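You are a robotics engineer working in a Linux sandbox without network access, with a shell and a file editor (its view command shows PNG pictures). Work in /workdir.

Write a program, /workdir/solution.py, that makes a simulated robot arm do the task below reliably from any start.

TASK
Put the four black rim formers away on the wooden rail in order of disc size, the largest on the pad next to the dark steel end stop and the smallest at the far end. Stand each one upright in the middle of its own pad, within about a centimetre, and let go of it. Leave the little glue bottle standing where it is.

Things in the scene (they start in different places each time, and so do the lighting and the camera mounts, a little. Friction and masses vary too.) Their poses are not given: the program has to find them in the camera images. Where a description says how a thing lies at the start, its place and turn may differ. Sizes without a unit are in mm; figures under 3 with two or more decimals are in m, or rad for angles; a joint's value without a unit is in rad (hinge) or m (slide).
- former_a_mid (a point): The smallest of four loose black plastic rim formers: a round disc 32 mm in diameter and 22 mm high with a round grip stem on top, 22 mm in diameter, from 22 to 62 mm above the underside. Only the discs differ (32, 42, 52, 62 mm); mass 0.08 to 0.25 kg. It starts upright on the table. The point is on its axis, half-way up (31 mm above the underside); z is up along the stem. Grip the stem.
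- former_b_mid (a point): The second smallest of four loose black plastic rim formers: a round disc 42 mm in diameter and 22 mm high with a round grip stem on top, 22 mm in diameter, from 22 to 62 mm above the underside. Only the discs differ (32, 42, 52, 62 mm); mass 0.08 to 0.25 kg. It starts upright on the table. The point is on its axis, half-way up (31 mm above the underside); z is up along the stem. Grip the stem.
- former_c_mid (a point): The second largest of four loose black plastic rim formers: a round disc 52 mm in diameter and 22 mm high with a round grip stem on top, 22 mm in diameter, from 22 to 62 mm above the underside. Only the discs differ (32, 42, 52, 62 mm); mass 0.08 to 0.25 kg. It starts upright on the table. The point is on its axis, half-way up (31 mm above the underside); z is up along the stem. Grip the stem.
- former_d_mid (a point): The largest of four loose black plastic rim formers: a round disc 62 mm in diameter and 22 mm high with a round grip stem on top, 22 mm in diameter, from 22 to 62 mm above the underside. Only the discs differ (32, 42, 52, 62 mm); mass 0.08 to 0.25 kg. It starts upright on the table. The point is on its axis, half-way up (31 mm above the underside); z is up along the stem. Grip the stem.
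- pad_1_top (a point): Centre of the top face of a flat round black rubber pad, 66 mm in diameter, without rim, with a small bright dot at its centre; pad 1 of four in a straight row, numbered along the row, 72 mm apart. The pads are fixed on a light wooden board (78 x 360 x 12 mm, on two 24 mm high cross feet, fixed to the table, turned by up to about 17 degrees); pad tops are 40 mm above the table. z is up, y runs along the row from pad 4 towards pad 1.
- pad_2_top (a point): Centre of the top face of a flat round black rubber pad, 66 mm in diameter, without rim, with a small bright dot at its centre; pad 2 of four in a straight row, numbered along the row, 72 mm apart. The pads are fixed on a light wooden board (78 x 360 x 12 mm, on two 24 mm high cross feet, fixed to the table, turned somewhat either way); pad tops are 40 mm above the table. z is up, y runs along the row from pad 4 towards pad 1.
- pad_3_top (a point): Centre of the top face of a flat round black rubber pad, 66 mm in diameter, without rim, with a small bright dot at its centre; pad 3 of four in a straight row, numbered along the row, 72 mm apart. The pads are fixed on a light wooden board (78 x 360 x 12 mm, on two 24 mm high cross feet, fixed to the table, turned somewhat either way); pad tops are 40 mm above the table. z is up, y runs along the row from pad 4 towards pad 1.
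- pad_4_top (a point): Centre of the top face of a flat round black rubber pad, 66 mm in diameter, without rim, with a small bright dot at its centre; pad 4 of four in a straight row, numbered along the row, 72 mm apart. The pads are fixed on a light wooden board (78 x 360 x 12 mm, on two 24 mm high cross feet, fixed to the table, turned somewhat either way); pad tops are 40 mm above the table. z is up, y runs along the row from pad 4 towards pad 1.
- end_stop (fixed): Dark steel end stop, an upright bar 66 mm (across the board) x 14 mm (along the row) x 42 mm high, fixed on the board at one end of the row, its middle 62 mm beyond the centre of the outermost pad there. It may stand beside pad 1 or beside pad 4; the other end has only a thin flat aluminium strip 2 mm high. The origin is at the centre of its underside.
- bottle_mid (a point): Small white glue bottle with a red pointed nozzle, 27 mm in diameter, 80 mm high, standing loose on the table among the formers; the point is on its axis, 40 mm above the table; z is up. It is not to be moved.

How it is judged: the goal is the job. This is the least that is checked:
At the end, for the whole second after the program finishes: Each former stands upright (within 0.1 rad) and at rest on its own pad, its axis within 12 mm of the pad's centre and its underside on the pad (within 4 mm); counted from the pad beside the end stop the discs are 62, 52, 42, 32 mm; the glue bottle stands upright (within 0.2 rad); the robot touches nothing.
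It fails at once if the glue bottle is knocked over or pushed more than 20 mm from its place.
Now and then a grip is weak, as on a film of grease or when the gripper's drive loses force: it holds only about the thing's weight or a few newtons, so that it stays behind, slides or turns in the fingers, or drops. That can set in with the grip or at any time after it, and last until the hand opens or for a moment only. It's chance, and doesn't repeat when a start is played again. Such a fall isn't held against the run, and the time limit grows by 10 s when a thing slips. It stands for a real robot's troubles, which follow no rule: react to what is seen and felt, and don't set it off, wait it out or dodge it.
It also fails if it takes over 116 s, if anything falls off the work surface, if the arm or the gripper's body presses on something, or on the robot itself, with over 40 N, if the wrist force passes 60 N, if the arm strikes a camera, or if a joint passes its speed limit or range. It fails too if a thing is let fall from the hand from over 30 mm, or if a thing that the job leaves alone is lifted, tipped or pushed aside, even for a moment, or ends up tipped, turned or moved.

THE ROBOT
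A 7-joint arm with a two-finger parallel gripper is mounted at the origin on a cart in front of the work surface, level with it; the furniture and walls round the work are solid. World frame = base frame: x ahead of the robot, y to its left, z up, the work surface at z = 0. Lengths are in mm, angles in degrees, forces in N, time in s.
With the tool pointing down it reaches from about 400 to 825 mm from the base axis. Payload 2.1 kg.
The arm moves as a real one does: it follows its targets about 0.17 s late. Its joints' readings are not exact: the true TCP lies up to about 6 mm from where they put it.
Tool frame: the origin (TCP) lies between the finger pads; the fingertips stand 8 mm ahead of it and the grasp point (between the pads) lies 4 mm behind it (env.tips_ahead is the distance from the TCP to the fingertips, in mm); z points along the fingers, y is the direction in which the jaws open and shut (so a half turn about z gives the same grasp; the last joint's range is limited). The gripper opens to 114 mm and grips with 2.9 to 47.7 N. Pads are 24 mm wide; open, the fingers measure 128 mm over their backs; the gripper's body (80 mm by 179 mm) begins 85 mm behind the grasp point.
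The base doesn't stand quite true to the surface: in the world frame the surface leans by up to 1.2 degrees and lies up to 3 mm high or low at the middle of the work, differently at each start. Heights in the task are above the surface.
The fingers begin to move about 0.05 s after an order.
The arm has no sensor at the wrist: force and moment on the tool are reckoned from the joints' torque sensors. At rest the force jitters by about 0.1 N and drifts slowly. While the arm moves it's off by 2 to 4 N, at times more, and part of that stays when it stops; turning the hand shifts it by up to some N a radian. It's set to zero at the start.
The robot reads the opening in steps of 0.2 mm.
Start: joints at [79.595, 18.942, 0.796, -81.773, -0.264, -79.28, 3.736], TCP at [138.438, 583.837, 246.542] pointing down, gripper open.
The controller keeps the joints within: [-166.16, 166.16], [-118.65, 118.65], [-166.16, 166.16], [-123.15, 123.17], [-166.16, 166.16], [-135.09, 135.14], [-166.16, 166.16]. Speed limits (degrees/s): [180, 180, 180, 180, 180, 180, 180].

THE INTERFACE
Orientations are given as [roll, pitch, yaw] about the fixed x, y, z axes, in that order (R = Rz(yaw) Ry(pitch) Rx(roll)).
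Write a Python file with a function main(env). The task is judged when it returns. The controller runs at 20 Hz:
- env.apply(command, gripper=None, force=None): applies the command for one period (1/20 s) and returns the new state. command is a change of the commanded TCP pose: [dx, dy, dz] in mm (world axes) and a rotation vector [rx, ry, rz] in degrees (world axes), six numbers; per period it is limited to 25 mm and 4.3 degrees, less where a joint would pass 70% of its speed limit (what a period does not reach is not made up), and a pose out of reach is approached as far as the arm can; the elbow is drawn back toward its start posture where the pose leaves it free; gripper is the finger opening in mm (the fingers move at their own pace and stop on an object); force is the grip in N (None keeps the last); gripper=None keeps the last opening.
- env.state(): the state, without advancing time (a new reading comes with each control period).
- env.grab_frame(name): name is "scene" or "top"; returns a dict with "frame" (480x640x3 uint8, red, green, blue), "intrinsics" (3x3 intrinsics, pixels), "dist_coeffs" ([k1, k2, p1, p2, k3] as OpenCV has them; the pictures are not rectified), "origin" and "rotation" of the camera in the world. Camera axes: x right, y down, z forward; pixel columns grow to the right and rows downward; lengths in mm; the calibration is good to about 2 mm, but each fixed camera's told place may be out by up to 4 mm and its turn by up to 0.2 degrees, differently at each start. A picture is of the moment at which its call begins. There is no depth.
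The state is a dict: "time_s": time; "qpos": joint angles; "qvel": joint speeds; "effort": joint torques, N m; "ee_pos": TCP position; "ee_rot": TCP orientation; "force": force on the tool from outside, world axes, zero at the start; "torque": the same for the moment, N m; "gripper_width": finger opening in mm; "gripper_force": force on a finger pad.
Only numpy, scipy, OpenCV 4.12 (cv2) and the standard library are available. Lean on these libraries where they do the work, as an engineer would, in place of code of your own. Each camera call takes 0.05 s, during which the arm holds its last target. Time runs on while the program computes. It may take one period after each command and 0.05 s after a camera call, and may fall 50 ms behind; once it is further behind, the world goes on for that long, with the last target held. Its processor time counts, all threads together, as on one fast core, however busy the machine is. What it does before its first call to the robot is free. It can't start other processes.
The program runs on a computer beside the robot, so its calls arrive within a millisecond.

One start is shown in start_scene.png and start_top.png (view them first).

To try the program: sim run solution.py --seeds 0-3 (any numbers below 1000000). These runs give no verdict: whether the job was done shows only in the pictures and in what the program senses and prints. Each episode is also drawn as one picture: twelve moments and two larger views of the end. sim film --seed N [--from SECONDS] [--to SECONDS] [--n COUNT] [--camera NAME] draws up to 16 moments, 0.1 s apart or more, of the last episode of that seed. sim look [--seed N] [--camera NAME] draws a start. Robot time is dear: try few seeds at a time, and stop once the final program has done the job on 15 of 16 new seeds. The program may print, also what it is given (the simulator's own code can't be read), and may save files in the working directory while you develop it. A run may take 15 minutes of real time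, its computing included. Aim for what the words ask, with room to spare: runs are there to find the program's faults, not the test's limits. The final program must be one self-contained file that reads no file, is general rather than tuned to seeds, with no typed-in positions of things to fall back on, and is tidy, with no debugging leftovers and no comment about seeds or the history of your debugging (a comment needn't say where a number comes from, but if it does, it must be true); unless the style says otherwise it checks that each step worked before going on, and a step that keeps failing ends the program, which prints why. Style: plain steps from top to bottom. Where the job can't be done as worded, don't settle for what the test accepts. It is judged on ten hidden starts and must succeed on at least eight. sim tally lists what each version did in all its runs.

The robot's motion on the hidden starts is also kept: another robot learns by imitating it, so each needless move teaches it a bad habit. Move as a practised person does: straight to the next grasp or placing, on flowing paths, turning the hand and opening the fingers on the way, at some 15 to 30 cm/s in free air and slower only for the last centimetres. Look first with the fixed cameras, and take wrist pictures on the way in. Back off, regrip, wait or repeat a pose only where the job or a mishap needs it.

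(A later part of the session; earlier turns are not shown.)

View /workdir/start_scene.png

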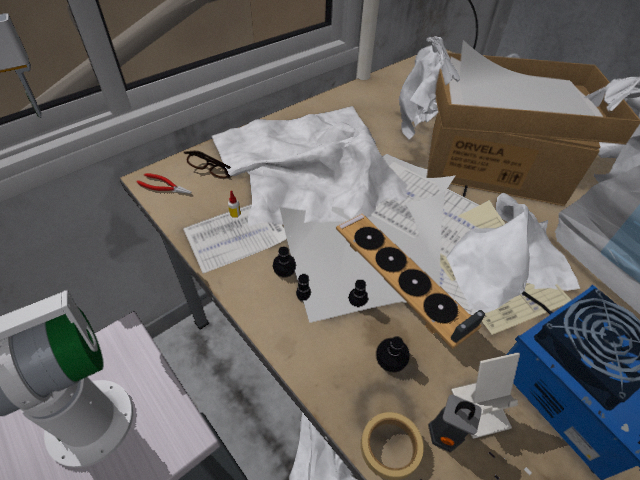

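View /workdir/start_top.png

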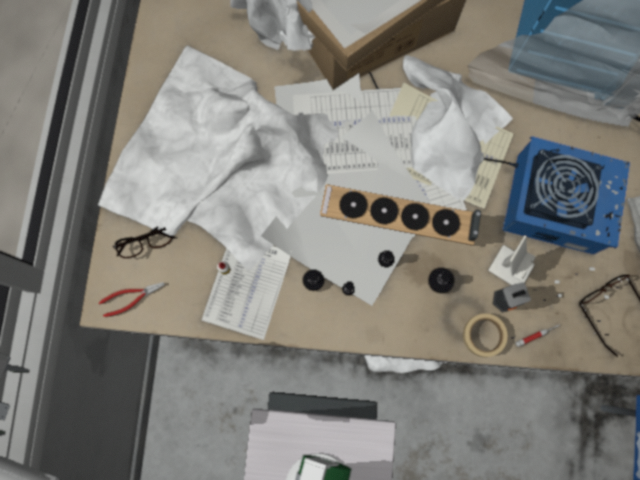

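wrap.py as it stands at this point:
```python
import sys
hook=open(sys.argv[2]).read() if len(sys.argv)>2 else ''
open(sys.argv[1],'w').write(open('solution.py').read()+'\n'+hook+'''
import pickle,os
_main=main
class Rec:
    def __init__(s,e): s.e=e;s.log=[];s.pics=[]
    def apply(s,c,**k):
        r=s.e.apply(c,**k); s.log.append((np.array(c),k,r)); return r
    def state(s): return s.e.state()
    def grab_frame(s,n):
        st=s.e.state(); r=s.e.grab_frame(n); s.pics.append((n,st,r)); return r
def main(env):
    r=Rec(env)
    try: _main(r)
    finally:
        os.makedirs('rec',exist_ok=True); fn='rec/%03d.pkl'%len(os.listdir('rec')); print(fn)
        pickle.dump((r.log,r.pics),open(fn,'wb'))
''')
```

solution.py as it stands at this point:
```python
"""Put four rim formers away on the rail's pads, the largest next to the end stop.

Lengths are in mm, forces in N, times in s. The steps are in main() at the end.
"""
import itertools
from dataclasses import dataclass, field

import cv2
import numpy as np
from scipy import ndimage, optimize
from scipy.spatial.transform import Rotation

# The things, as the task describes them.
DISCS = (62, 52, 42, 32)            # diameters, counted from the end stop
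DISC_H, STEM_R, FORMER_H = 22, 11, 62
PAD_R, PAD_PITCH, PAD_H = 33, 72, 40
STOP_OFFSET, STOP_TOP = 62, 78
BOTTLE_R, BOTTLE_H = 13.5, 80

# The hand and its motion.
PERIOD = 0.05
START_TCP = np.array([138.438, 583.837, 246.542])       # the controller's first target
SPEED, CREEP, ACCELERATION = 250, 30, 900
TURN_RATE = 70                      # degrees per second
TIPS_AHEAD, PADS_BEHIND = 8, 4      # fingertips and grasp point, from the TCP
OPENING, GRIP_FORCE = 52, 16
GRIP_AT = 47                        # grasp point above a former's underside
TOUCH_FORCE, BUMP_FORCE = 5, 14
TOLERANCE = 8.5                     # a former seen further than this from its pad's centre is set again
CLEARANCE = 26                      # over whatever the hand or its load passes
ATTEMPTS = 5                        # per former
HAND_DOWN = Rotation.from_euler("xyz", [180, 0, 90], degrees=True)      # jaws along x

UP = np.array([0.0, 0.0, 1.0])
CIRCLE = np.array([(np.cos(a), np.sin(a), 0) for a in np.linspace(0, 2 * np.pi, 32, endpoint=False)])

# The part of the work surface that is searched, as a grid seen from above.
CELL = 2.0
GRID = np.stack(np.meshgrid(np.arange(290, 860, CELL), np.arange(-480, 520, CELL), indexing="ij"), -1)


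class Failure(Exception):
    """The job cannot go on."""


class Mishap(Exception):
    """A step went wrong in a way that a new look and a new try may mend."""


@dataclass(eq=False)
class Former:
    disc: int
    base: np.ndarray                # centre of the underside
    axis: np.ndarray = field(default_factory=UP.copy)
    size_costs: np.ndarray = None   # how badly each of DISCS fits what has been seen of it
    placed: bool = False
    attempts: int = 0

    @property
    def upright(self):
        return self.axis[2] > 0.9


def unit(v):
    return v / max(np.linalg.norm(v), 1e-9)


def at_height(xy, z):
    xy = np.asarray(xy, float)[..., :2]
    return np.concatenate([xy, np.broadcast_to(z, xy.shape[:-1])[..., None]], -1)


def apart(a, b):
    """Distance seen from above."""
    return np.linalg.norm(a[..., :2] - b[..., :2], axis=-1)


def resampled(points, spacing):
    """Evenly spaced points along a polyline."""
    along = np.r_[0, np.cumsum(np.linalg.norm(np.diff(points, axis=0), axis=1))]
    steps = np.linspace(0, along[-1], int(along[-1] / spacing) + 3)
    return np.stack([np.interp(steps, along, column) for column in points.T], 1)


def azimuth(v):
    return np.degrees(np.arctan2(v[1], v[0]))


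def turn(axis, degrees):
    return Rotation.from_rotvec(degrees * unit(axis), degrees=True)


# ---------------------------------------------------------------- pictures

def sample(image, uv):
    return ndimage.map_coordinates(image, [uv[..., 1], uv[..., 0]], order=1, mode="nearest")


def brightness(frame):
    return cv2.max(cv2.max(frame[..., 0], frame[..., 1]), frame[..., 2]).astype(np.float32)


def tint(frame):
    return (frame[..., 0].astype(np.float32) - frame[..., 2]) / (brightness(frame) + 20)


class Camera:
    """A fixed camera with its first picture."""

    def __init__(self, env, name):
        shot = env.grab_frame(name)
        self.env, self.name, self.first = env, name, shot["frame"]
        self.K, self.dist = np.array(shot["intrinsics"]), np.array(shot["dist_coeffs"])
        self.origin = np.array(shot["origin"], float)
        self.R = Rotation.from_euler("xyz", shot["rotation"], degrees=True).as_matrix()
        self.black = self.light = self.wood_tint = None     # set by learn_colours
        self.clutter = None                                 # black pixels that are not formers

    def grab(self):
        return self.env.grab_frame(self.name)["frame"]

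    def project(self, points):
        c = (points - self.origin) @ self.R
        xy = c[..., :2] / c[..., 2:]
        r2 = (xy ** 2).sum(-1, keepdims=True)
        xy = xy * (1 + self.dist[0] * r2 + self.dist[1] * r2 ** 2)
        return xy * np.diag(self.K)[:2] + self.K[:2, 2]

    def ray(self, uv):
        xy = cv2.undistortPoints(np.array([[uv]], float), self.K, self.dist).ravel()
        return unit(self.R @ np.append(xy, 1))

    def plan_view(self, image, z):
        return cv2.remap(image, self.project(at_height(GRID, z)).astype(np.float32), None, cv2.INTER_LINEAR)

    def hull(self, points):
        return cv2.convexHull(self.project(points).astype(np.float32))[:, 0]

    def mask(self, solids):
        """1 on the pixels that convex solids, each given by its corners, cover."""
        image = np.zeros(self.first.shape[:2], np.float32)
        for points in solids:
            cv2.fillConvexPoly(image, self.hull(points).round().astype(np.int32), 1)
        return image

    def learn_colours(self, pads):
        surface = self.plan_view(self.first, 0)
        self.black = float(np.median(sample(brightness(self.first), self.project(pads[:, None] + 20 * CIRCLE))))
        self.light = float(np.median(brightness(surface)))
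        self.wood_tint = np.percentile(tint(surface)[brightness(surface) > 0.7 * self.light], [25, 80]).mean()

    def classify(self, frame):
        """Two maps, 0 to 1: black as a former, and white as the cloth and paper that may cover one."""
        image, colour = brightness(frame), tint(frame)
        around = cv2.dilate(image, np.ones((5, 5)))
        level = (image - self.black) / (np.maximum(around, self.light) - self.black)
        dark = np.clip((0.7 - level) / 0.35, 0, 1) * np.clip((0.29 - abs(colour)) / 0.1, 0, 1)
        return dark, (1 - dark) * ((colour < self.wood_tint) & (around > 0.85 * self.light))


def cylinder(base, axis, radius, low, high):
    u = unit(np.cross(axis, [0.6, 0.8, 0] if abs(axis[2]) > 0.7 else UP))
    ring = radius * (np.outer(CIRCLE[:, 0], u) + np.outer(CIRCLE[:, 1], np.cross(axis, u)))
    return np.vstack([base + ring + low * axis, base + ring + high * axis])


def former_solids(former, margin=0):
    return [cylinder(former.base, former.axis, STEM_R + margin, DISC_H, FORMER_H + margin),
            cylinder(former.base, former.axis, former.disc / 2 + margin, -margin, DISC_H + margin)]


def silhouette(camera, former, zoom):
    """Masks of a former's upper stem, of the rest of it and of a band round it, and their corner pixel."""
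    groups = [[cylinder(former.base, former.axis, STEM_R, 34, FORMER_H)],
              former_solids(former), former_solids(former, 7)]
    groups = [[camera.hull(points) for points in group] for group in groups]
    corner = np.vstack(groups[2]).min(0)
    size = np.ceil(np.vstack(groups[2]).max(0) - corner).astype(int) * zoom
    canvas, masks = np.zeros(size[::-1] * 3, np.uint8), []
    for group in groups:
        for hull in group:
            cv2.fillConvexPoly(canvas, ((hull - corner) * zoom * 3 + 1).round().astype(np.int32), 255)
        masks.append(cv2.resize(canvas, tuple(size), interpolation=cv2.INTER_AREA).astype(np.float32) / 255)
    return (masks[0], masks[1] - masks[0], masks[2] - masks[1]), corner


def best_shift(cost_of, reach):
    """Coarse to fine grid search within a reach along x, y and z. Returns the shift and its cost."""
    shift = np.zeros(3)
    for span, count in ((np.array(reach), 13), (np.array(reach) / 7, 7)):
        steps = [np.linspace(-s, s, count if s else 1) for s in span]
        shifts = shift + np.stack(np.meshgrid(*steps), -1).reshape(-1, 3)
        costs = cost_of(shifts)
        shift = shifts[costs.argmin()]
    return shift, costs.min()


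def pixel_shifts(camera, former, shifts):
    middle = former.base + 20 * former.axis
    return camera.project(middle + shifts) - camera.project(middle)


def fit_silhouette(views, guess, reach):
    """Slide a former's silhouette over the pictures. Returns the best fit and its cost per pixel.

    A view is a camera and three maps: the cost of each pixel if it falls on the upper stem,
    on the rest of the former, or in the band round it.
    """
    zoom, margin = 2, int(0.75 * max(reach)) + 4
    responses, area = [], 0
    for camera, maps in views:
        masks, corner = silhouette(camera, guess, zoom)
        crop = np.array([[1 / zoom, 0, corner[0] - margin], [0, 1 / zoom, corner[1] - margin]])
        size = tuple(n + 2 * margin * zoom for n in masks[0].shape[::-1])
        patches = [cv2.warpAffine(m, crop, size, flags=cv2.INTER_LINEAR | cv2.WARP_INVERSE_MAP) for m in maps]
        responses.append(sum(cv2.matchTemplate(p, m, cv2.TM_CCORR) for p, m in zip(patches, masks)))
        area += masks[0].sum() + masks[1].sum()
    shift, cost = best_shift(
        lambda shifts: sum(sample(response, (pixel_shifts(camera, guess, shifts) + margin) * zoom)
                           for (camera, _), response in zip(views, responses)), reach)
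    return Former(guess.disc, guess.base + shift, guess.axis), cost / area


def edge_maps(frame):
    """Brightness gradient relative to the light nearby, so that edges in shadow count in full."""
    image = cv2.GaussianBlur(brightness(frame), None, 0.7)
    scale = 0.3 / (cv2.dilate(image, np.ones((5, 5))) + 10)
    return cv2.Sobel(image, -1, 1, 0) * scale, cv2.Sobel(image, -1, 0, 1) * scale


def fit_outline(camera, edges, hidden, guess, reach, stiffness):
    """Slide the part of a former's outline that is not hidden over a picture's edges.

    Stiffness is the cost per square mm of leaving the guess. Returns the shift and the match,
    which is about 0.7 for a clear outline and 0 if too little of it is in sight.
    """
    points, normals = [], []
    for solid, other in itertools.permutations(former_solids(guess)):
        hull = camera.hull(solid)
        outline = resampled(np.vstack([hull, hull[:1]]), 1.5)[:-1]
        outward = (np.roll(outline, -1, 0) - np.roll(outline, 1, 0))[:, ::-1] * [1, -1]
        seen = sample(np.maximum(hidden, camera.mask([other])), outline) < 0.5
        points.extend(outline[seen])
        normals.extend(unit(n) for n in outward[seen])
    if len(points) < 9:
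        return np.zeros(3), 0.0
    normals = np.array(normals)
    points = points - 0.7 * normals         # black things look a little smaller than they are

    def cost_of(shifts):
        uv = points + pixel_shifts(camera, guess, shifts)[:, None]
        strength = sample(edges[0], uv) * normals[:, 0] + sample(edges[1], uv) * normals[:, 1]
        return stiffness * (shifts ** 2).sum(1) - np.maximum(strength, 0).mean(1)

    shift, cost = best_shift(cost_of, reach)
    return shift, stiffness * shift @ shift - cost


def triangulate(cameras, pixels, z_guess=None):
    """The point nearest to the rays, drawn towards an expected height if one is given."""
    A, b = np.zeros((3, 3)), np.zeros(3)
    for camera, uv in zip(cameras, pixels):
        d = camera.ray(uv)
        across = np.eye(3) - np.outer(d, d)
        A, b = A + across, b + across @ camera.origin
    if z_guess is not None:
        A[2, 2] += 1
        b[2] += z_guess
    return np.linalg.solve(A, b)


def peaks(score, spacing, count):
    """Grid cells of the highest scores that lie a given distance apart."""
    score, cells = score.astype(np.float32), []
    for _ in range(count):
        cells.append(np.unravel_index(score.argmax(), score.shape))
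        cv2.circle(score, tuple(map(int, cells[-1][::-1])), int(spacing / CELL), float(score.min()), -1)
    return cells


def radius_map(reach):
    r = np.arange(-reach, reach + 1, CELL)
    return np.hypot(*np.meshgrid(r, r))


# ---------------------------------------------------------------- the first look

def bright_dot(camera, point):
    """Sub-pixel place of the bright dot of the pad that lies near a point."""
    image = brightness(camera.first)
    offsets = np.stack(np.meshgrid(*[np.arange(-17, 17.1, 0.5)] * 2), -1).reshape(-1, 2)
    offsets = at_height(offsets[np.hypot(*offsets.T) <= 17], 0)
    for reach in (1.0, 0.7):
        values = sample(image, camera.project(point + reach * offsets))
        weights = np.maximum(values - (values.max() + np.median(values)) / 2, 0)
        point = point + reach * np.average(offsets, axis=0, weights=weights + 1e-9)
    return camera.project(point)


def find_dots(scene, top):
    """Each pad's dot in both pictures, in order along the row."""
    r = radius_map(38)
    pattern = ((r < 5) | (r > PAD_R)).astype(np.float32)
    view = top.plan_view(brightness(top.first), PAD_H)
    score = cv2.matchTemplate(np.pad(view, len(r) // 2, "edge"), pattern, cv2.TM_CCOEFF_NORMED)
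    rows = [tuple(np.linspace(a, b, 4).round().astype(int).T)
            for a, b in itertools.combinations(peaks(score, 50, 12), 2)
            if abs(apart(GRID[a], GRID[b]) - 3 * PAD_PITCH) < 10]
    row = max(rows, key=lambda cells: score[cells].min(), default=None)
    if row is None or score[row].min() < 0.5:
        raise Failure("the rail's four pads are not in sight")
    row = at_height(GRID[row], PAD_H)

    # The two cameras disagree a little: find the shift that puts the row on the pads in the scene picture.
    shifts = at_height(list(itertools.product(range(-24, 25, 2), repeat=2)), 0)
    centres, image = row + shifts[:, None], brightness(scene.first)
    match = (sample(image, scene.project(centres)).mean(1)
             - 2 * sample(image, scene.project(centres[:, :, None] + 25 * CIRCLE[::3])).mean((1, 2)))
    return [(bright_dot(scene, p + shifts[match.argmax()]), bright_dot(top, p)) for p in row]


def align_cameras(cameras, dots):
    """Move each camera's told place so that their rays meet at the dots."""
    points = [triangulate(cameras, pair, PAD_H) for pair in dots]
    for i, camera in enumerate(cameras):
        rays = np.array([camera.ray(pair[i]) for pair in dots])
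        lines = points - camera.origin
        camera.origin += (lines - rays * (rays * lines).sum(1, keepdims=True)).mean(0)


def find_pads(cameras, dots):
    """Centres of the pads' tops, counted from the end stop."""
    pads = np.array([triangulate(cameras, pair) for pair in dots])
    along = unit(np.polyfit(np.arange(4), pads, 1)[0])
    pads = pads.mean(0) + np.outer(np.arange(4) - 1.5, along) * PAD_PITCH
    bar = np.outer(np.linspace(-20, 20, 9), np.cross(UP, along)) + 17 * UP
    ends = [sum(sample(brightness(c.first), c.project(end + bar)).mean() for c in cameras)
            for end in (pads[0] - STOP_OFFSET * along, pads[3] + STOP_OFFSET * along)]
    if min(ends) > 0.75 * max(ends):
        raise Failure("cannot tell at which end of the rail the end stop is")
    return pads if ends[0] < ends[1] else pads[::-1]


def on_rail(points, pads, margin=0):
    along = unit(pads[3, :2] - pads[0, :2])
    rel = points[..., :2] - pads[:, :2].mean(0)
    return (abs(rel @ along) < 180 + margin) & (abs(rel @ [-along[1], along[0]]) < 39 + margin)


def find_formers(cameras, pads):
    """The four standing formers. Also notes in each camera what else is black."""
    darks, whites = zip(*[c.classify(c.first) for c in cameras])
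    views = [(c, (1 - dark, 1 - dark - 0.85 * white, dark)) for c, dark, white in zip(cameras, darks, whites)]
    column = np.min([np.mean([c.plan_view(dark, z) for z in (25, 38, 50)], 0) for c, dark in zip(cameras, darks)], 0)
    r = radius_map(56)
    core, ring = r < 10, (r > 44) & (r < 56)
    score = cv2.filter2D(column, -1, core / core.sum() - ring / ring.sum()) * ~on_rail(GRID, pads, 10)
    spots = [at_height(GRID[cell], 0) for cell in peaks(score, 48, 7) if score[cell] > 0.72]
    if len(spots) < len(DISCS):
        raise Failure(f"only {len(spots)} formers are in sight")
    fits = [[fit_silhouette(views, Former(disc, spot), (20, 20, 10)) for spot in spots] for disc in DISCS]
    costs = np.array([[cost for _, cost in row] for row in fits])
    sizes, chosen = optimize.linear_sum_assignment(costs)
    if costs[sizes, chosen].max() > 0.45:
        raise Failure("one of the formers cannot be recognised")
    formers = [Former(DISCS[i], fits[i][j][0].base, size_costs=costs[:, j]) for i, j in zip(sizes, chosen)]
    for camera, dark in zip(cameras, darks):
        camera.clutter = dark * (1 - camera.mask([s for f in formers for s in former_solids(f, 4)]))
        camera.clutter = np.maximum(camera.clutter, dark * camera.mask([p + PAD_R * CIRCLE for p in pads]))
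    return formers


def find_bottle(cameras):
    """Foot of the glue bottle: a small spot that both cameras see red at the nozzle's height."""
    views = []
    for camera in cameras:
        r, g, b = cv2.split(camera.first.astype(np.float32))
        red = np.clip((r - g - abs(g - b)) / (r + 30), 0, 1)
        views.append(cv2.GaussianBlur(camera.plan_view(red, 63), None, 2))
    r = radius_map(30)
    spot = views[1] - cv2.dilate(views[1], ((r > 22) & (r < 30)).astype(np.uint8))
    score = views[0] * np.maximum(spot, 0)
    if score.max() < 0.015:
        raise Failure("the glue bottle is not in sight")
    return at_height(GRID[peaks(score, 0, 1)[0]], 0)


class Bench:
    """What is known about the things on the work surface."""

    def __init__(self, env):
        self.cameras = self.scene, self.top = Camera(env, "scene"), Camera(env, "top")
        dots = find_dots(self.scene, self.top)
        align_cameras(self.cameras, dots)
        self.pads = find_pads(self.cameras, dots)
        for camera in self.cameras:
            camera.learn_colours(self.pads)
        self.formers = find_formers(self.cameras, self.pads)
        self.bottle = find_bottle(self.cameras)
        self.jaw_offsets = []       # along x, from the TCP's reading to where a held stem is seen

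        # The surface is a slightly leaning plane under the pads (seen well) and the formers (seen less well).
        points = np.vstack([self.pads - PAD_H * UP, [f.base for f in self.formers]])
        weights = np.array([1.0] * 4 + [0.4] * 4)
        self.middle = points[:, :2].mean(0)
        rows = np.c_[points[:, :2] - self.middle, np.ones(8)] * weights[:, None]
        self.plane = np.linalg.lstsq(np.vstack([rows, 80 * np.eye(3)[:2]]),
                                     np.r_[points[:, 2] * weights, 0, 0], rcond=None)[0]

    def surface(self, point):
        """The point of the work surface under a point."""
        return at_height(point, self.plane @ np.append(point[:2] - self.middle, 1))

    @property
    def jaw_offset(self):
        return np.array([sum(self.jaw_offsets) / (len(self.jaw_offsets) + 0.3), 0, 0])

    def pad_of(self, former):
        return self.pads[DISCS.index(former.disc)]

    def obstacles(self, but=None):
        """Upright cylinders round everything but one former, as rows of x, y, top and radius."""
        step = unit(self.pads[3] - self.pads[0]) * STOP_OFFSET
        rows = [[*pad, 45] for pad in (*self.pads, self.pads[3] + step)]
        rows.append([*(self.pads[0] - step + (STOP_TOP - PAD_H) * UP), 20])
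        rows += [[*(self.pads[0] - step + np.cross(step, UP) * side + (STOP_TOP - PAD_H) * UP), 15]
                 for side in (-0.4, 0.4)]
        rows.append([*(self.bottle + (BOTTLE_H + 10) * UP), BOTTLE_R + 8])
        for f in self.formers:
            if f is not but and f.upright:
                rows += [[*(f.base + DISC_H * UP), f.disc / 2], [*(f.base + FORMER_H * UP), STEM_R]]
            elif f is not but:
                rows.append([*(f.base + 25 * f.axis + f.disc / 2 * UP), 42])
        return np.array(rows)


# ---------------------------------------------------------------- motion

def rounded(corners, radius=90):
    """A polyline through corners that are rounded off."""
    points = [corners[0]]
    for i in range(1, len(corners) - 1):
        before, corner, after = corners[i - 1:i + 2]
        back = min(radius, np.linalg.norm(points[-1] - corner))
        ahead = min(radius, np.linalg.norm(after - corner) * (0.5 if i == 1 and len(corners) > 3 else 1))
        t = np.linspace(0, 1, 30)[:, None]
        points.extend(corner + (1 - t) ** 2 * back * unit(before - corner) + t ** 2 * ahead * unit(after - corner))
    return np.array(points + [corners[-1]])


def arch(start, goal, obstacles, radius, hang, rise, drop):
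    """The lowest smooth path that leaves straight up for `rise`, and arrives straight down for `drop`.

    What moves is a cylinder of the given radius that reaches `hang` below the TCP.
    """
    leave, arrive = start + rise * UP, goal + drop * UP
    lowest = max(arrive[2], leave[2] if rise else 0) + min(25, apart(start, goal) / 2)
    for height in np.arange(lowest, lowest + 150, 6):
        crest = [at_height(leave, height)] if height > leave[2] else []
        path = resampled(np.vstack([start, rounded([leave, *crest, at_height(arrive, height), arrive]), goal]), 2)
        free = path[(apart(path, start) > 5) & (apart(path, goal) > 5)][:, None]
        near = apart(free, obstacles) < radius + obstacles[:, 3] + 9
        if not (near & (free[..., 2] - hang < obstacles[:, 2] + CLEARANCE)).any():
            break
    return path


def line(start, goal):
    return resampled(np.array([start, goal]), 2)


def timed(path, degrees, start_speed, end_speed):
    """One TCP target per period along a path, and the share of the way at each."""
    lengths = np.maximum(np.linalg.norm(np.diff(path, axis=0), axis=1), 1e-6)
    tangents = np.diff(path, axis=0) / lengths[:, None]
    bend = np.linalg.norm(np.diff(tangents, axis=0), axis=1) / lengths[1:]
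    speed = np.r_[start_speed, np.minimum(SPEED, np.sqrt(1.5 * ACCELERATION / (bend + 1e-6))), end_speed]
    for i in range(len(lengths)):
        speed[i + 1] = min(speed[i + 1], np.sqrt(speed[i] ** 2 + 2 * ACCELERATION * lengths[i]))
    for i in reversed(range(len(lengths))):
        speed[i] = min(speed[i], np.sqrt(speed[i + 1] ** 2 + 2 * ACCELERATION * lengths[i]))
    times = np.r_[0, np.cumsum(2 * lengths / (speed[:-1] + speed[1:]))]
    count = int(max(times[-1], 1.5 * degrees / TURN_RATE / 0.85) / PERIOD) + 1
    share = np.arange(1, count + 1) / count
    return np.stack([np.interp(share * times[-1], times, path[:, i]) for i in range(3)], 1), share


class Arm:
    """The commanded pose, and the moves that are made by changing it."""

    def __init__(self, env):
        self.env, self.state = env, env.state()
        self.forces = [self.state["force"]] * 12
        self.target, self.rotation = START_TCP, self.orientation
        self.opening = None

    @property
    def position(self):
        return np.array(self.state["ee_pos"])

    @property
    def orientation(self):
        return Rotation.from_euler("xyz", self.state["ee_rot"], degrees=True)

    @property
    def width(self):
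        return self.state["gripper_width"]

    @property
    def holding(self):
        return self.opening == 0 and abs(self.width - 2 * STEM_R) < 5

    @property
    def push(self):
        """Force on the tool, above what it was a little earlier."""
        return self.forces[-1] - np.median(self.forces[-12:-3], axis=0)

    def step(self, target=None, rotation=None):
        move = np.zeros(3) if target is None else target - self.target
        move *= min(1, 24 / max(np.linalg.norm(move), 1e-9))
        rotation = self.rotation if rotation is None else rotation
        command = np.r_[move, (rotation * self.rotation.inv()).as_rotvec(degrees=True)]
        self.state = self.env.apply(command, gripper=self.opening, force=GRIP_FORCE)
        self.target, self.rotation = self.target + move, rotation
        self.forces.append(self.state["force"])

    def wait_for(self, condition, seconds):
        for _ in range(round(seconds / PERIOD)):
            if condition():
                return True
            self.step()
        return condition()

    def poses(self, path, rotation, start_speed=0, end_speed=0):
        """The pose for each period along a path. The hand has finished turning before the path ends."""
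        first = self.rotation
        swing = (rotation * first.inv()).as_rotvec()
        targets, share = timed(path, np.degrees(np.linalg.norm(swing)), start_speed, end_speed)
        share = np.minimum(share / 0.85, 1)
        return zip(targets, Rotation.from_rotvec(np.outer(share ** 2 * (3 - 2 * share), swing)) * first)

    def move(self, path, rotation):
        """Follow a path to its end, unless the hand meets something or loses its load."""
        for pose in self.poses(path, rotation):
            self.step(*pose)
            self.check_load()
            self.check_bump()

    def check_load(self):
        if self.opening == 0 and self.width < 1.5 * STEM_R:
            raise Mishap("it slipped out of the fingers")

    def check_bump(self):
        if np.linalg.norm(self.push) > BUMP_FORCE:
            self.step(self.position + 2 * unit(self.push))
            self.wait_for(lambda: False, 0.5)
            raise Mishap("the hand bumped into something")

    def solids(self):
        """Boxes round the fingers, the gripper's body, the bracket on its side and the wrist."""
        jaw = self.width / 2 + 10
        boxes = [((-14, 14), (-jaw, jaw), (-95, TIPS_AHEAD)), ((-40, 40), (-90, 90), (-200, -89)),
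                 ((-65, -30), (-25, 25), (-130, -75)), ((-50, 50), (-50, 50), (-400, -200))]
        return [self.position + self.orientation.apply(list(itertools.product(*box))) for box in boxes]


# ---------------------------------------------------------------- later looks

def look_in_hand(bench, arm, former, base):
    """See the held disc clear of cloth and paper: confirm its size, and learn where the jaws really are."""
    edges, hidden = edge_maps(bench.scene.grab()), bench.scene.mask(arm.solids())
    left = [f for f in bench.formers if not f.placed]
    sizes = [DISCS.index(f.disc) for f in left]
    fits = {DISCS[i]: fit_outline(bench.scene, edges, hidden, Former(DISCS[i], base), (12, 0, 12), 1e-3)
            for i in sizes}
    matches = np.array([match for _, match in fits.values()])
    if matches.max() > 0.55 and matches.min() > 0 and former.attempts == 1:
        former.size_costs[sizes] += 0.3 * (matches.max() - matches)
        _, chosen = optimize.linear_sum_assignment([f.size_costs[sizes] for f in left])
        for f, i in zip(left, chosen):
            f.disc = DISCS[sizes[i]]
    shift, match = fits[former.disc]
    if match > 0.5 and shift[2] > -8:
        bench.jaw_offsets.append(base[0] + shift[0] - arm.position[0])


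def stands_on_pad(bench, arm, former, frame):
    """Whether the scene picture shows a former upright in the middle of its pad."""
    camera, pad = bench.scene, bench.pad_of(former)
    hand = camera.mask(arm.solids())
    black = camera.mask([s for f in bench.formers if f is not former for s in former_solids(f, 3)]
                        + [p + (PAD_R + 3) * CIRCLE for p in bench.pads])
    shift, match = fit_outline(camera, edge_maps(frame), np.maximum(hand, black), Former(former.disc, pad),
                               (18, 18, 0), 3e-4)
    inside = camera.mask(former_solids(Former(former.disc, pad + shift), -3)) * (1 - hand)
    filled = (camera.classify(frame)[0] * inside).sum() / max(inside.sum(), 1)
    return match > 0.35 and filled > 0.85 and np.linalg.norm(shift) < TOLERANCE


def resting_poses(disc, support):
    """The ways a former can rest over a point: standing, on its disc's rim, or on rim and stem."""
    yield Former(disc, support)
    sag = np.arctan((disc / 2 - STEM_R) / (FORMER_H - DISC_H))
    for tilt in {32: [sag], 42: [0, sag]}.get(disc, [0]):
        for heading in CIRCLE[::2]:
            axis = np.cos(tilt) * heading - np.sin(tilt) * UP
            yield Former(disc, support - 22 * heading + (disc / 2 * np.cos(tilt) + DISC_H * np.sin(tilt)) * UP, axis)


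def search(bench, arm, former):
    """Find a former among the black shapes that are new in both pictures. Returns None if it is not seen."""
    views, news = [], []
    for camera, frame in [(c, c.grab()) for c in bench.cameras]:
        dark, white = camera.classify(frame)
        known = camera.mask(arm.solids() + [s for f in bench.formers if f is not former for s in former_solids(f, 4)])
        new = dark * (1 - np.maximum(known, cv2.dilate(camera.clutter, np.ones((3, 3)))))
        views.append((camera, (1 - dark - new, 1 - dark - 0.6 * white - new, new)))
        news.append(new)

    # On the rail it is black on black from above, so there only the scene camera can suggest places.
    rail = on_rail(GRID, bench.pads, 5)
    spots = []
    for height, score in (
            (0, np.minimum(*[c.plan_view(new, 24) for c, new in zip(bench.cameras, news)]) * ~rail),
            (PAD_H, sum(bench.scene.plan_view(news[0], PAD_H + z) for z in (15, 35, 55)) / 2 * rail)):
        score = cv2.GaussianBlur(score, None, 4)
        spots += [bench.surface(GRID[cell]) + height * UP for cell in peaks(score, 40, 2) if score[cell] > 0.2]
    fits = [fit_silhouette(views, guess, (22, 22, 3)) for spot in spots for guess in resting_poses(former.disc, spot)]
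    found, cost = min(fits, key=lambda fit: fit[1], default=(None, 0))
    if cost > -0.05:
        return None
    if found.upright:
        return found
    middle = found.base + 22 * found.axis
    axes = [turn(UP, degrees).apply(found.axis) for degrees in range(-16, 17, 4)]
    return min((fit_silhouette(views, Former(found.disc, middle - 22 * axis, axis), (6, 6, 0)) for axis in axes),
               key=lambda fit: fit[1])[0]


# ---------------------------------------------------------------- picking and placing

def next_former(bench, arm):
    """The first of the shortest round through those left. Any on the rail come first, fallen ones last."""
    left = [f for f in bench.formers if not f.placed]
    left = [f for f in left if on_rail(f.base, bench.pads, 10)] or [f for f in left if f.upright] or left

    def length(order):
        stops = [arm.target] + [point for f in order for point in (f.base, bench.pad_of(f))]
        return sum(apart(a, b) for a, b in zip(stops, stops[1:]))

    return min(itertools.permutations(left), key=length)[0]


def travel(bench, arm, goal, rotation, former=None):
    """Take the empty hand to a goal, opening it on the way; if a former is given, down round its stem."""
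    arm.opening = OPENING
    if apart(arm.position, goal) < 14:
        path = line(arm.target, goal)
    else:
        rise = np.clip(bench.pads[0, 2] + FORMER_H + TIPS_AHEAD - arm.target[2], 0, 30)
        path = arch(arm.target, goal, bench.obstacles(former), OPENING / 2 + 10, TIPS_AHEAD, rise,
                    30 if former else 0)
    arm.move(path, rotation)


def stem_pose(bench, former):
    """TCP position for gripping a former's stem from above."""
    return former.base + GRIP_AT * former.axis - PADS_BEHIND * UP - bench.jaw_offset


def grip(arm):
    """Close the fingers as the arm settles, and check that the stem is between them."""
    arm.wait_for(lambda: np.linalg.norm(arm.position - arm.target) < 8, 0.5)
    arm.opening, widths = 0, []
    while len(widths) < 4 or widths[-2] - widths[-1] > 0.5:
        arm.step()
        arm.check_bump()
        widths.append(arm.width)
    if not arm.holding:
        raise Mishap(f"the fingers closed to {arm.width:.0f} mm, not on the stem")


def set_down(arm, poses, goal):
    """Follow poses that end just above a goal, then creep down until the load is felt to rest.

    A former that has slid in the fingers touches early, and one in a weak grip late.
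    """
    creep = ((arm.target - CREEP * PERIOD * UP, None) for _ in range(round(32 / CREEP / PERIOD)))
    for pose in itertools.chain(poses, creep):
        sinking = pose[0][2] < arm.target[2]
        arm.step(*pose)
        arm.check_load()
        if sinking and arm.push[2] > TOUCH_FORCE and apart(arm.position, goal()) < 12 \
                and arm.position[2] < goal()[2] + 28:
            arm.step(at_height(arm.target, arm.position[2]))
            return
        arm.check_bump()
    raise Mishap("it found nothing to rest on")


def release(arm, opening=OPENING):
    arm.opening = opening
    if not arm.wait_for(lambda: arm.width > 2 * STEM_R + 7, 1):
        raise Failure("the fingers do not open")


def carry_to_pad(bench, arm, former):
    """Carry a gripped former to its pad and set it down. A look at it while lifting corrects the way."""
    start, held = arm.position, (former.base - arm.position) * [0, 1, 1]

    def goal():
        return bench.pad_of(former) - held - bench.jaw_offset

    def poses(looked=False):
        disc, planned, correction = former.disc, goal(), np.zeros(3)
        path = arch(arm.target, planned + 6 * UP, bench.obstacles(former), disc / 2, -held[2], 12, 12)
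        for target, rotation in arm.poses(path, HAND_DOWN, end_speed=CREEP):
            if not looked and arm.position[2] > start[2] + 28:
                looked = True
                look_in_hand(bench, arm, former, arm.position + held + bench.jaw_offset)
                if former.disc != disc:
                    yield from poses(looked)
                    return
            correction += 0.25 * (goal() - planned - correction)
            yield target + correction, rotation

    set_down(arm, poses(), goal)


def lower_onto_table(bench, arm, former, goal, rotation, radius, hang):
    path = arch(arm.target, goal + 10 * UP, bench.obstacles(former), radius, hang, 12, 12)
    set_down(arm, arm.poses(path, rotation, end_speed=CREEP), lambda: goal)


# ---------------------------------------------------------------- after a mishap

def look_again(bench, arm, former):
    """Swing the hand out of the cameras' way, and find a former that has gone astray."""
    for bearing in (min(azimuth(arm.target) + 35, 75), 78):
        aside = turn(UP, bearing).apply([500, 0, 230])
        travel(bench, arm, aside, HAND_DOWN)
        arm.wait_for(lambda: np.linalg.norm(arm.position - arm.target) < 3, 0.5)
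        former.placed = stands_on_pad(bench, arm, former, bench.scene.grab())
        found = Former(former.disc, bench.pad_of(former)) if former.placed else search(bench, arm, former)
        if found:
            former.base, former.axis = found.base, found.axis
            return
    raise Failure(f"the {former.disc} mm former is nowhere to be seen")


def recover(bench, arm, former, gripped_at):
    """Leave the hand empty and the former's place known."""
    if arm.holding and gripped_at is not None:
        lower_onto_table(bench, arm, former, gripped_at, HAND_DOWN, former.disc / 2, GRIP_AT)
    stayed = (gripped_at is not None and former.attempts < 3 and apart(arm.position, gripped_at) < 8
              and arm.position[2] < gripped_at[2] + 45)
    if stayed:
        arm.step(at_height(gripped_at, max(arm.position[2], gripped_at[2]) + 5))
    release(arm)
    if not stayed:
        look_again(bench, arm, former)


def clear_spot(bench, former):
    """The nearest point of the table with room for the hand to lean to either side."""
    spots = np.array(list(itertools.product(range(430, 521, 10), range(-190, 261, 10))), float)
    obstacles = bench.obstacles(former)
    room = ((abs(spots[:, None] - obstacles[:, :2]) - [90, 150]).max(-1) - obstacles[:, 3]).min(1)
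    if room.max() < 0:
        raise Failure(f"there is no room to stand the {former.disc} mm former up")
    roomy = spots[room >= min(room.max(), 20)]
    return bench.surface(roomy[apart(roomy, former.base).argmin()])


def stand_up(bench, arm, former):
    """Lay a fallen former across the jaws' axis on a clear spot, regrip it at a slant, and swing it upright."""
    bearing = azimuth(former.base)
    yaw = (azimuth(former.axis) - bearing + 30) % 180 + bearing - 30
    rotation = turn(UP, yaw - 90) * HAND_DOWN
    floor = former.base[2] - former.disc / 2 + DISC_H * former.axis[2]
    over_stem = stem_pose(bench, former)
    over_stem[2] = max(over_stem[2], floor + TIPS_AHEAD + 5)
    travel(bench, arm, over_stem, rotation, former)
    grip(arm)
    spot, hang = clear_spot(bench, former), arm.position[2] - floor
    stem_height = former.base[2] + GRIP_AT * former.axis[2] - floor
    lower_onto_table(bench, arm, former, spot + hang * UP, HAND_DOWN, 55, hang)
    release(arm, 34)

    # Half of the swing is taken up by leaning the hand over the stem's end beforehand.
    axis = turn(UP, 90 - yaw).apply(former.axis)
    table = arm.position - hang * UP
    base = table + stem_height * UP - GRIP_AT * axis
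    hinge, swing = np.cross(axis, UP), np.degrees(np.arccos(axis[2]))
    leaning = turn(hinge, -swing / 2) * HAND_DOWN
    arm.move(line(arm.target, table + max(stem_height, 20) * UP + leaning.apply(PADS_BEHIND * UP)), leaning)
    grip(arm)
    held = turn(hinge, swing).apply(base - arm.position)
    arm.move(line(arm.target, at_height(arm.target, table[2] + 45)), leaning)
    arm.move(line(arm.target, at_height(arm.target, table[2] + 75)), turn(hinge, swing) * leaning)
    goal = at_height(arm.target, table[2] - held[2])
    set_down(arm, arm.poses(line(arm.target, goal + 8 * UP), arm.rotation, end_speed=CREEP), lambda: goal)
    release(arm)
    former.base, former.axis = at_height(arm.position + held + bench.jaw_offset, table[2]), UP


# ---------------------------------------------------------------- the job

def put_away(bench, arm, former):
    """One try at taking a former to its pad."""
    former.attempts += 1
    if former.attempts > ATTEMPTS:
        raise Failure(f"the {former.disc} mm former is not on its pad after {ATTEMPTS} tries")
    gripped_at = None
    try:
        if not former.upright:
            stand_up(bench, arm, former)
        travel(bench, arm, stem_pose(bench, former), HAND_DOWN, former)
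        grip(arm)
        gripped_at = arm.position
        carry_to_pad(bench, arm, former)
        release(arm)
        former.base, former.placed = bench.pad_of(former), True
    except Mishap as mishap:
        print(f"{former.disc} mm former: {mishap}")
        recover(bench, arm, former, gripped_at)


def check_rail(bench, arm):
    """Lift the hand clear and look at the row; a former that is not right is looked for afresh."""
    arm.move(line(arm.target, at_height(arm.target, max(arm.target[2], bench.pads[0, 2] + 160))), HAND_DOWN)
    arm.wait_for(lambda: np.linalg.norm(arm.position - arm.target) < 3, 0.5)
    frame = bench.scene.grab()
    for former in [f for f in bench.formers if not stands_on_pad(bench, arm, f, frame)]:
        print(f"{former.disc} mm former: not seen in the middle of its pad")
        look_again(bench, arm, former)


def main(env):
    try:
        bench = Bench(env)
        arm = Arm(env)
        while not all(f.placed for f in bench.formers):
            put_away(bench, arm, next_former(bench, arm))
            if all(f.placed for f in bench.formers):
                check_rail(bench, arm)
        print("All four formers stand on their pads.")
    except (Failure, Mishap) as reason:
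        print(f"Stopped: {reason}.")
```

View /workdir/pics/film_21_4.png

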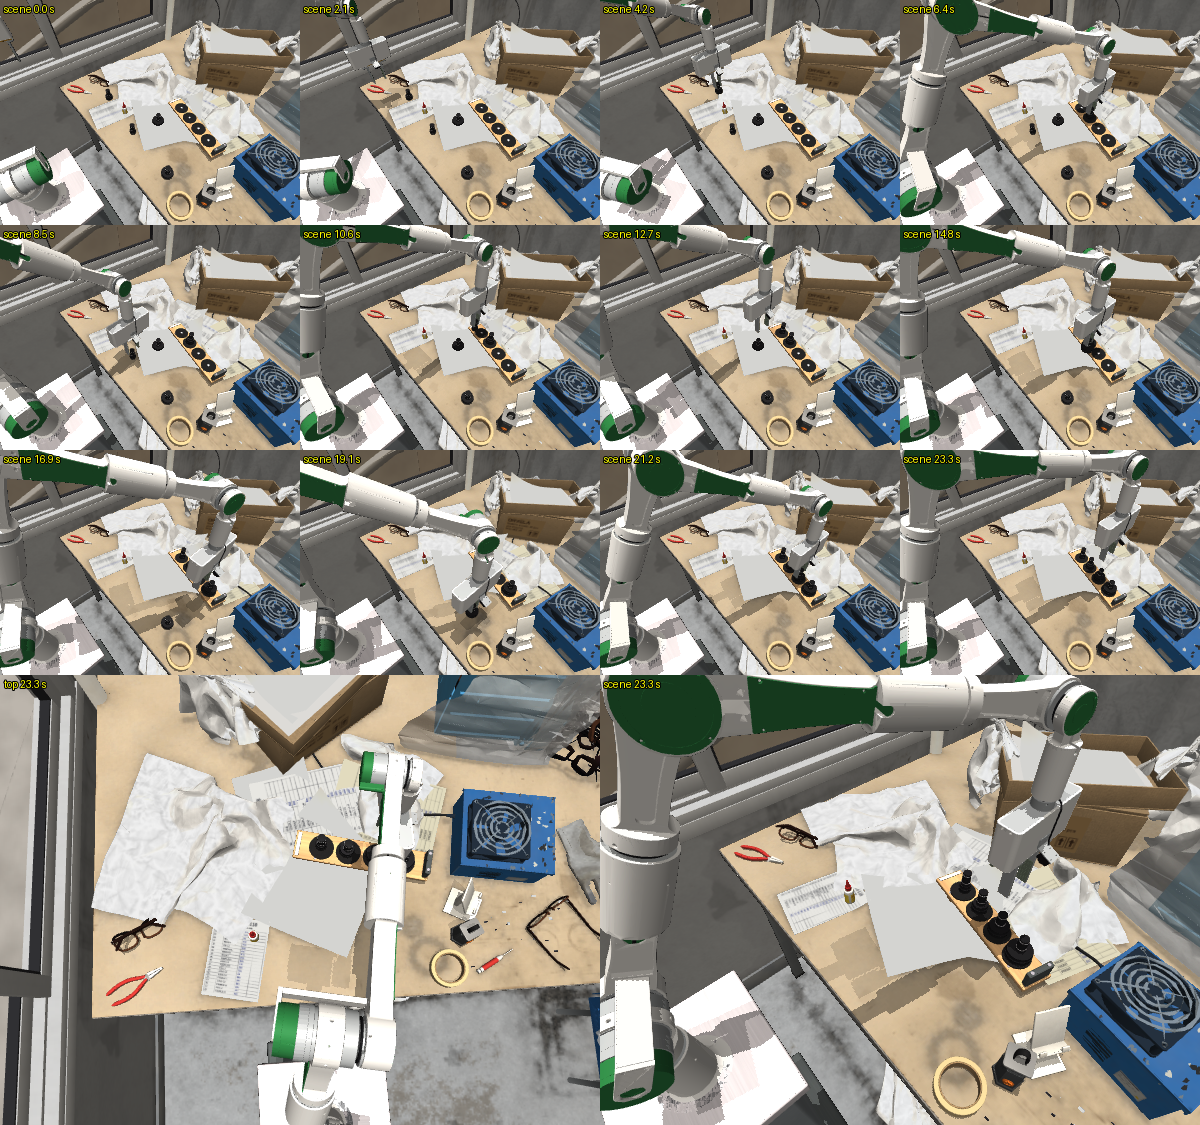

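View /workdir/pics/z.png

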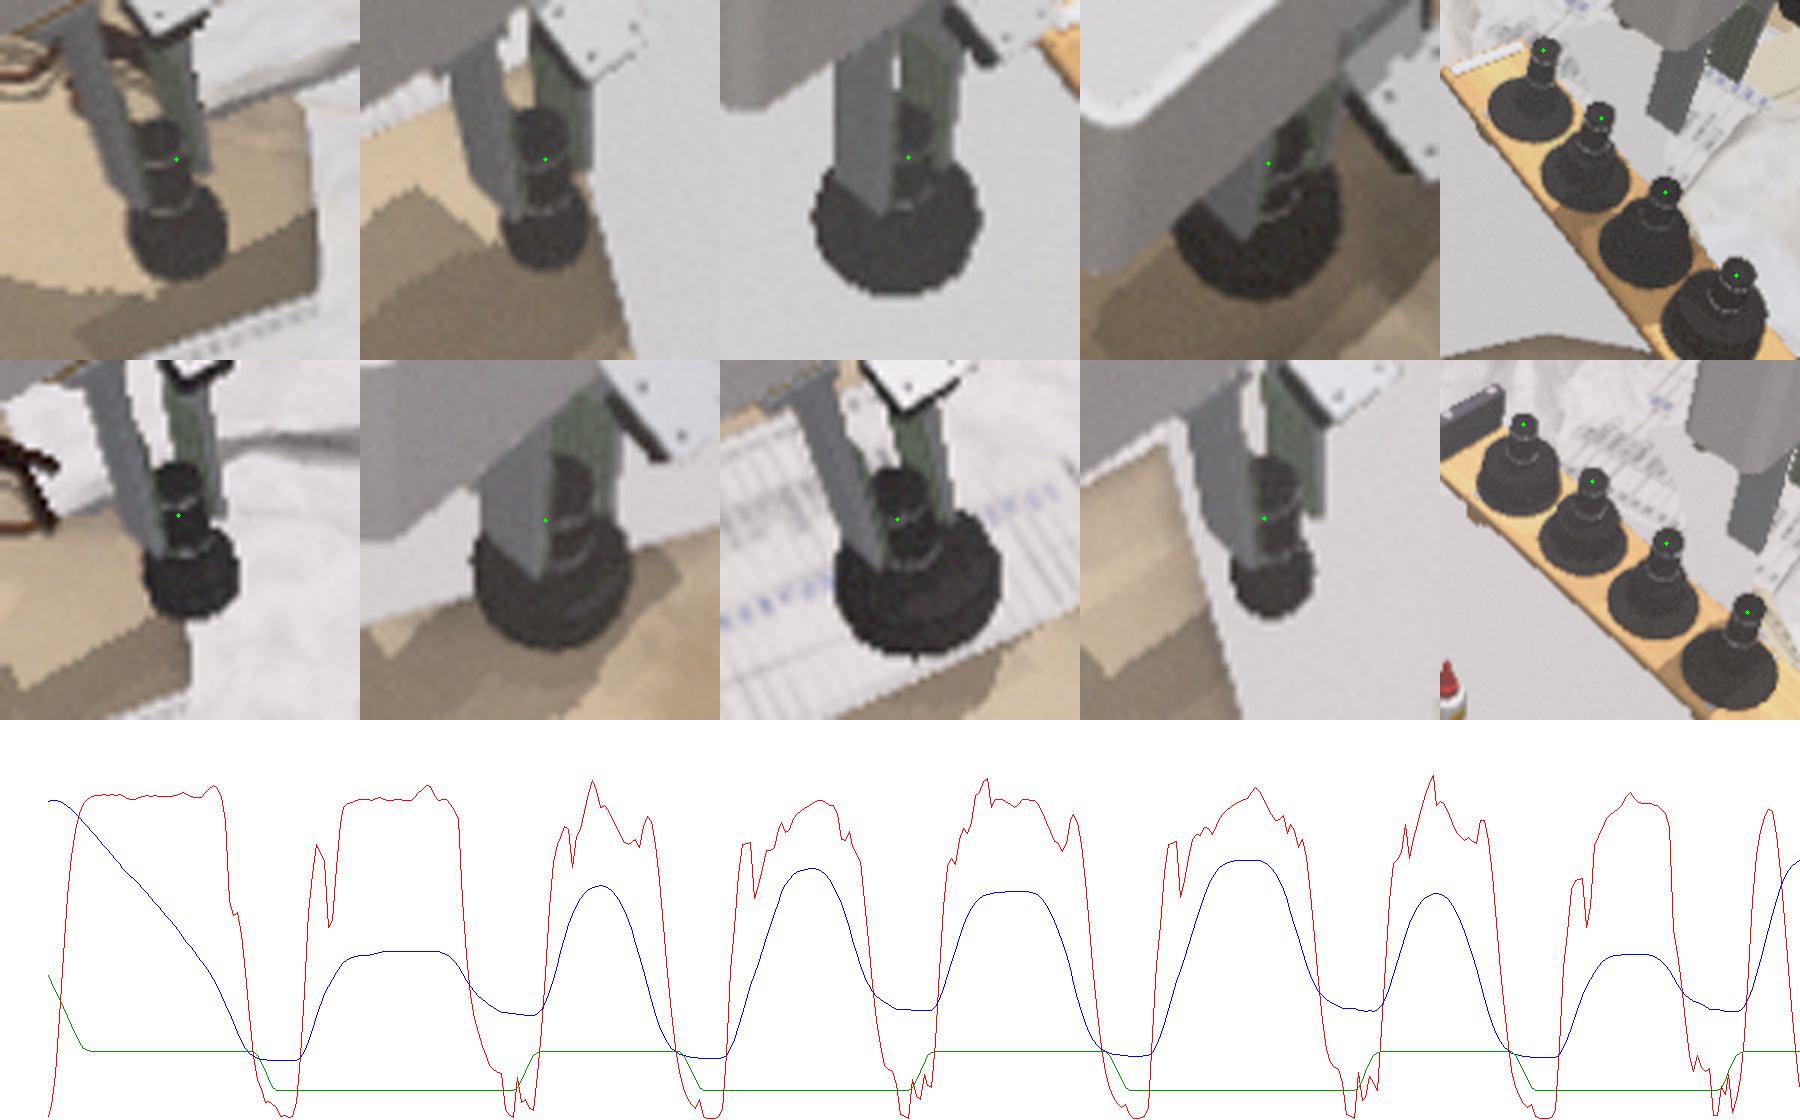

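```bash
cd /workdir; python3 - <<'E'
s=open('solution.py').read()
def rep(a,b):
    global s
    assert s.count(a)==1,(a,s.count(a)); s=s.replace(a,b)
a=s.index("def arch("); b=s.index("def line(")
s=s[:a]+'''def arch(start, goal, obstacles, radius, hang, rise, drop):
    """A low, smooth path that leaves straight up for `rise` and arrives straight down for `drop`.

    It passes over the obstacles, or bows round them where that is less of a detour.
    What moves is a cylinder of the given radius that reaches `hang` below the TCP.
    """
    leave, arrive, span = start + rise * UP, goal + drop * UP, apart(start, goal)
    lowest = max(arrive[2], leave[2] if rise else 0) + min(20, span / 2)
    side = unit(np.cross(UP, goal - start))

    @functools.cache
    def straight(height):
        crest = [at_height(leave, height)] if height > leave[2] else []
        return np.vstack([start, rounded([leave, *crest, at_height(arrive, height), arrive]), goal])

    shapes = itertools.product(range(0, 161, 8), (0, 0.1, -0.1, 0.2, -0.2, 0.3, -0.3))
    for extra, bow in sorted(shapes, key=lambda shape: shape[0] + 2 * span * shape[1] ** 2):
        path = resampled(straight(lowest + extra), 2)
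        share = apart(path, start) / max(span, 1)
        path += np.outer(4 * share * (1 - share) * bow * span, side)
        if bow and (np.hypot(*path[:, :2].T).min() < 410 or abs(bow) * span > 80):
            continue
        free = path[(apart(path, start) > 5) & (apart(path, goal) > 5)][:, None]
        near = apart(free, obstacles) < radius + obstacles[:, 3] + 9
        if not (near & (free[..., 2] - hang < obstacles[:, 2] + CLEARANCE)).any():
            return path
    return resampled(straight(lowest + 120), 2)


'''+s[b:]
rep("import itertools\n","import functools\nimport itertools\n")
rep("[*(f.base + FORMER_H * UP), STEM_R]]","[*(f.base + FORMER_H * UP), STEM_R + 7]]")
rep("BOTTLE_R + 8]","BOTTLE_R + 14]")
rep('''def edge_maps(frame):''','''def edge_maps(camera, frame):''')
rep("(cv2.dilate(image, np.ones((5, 5))) + 10)","(np.maximum(cv2.dilate(image, np.ones((5, 5))) - camera.black, 0) + 30)")
rep("edge_maps(bench.scene.grab())","edge_maps(bench.scene, bench.scene.grab())")
rep('''fit_outline(camera, edge_maps(frame), np.maximum(hand, black), Former(former.disc, pad),
                               (18''','''fit_outline(camera, edge_maps(camera, frame), np.maximum(hand, black),
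                               Former(former.disc, pad), (18''')
rep("points - 0.7 * normals ","points - 0.6 * normals ")
open('solution.py','w').write(s)
E
cat trace.py > drop.py; cat >> drop.py <<'E'
_step=Arm.step; _c=carry_to_pad; T={'n':None}
import random
def carry_to_pad(b,a,f):
    T['n']=int(8+apart(f.base,b.pad_of(f))/12.5*random.uniform(.1,1.1)) if f.attempts==1 else None
    _c(b,a,f)
def step(s,*a):
    if T['n'] is not None and s.opening==0:
        T['n']-=1
        if T['n']<=0:
            if T['n']==0: print('DROP',round(s.state['time_s'],1),s.position.round())
            s.opening=27; _step(s,*a); s.opening=0
            if T['n']<-3: T['n']=None
            return
    _step(s,*a)
Arm.step=step
E
python3 wrap.py dev.py drop.py && sim run dev.py --seeds 7-9
```

```text
seed 7: stopped at 32.95 s: the force at the wrist passed 60 N (32.95 s, 0.99 s of it while the program computed)
  peaks (forces smoothed over 0.04 s; joint_speed as a share of its limit): {'wrist_N': 63.34, 'joint_speed': 0.23}
  printed:
    hand 4.0 52 52 [1.4]
    DROP 5.1 [569.  -7. 145.]
    52 mm former: it slipped out of the fingers
       pad 52 [-9.9 -8.1] 0.25
    search 8.5 (array([603., -31.,  -1.]), array([0., 0., 1.]))
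    hand 11.0 32 32 [ 1.4 -0.9]
    DROP 11.6 [588.  81. 134.]
    32 mm former: it slipped out of the fingers
       pad 32 [-6.9 -0.9] 0.04
    search 14.8 (array([613.,  30.,  23.]), array([ 0.31, -0.94, -0.12]))
    62 mm former: it slipped out of the fingers
    DROP 17.4 [453.  64.  81.]
    hand 19.1 62 62 [ 1.4 -0.9  0.2]
    hand 23.2 52 52 [ 1.4 -0.9  0.2  3.7]
    hand 27.2 42 42 [ 1.4 -0.9  0.2  3.7  1.6]
    DROP 27.3 [543. -84.  91.]
    42 mm former: it slipped out of the fingers
       pad 42 [-4.3 -3. ] 0.14
    search 30.6 (array([586., -76.,  25.]), array([ 0.58,  0.77, -0.24]))
    rec/008.pkl
seed 8: ran (32.59 s, 1.24 s of it while the program computed)
  peaks (forces smoothed over 0.04 s; joint_speed as a share of its limit): {'wrist_N': 5.74, 'joint_speed': 0.23}
  printed:
    hand 3.4 32 32 [-0.6]
    DROP 4.1 [440. 176. 123.]
    32 mm former: it slipped out of the fingers
       pad 32 [-6. -6.] 0.05
    search 7.1 (array([499., 119.,  16.]), array([ 0.89, -0.44, -0.12]))
    hand 10.1 62 62 [-0.6 -0.4]
    DROP 10.6 [520.  89. 150.]
    62 mm former: it slipped out of the fingers
       pad 62 [-12.  -12.9] 0.37
    search 13.9 (array([406.,  15.,  33.]), array([0.97, 0.25, 0.  ]))
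    hand 17.4 42 42 [-0.6 -0.4  1. ]
    DROP 17.6 [503. -26. 104.]
    42 mm former: it slipped out of the fingers
       pad 42 [-5.1 -3. ] 0.14
    search 20.9 (array([527., -42.,  26.]), array([-0.96, -0.14, -0.24]))
    hand 24.8 52 52 [-0.6 -0.4  1.   4.6]
    DROP 25.2 [581. -86. 119.]
    52 mm former: it slipped out of the fingers
       pad 52 [-6.9 -9. ] 0.24
    search 28.5 (array([ 552., -122.,   24.]), array([-0.82,  0.57,  0.  ]))
    Stopped: there is no room to stand the 62 mm former up.
    rec/009.pkl
seed 9: ran (78.58 s, 3.67 s of it while the program computed)
  peaks (forces smoothed over 0.04 s; joint_speed as a share of its limit): {'wrist_N': 41.67, 'joint_speed': 0.62}
  printed:
    hand 3.8 52 52 [0.6]
    DROP 5.2 [625. -28. 120.]
    hand 8.3 42 42 [0.6 2.4]
    DROP 8.7 [528. -25. 115.]
    42 mm former: it slipped out of the fingers
       pad 42 [-5.1 -3. ] 0.15
    search 12.0 (array([576., -16.,  -2.]), array([0., 0., 1.]))
    hand 14.9 62 62 [ 0.6  2.4 -1.5]
    DROP 15.0 [522. 296. 109.]
    62 mm former: it slipped out of the fingers
       pad 62 [-13.3  -6. ] 0.4
    search 17.9 (array([503., 353.,  34.]), array([-0.45,  0.89,  0.  ]))
    hand 21.7 32 32 [ 0.6  2.4 -1.5  1. ]
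    DROP 21.9 [502.  44. 109.]
    32 mm former: it slipped out of the fingers
       pad 32 [ 5.1 -6.9] 0.03
    search 25.2 (array([554.,  73.,  21.]), array([ 0.56,  0.82, -0.12]))
    hand 28.9 42 42 [ 0.6  2.4 -1.5  1.   2.6]
    32 mm former: the hand bumped into something
       pad 32 [ 5.1 -6. ] 0.03
    search 35.2 (array([554.,  73.,  21.]), array([ 0.56,  0.82, -0.12]))
    62 mm former: the fingers closed to 13 mm, not on the stem
       pad 62 [-13.3  -6. ] 0.4
    search 40.7 (array([495., 349.,  34.]), array([-0.38,  0.92,  0.  ]))
    62 mm former: the fingers closed to 0 mm, not on the stem
       pad 62 [-13.3  -6. ] 0.4
    search 47.1 (array([528., 361.,  28.]), array([-0.8,  0.6,  0. ]))
    62 mm former: it slipped out of the fingers
       pad 62 [-13.3  -6. ] 0.4
    search 61.7 (array([431., 283.,   0.]), array([0., 0., 1.]))
    hand 64.8 62 62 [ 0.6  2.4 -1.5  1.   2.6 -1. ]
    32 mm former: the hand bumped into something
       pad 32 [ 5.1 -6. ] 0.03
    search 73.5 (array([554.,  73.,  21.]), array([ 0.56,  0.82, -0.12]))
    32 mm former: the hand bumped into something
    Stopped: the hand bumped into something.
    rec/010.pkl
seed 7 drawn, picture: /workdir/pics/film_24_7.png
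seed 8 drawn, picture: /workdir/pics/film_24_8.png
seed 9 drawn, picture: /workdir/pics/film_24_9.png
3 run
```

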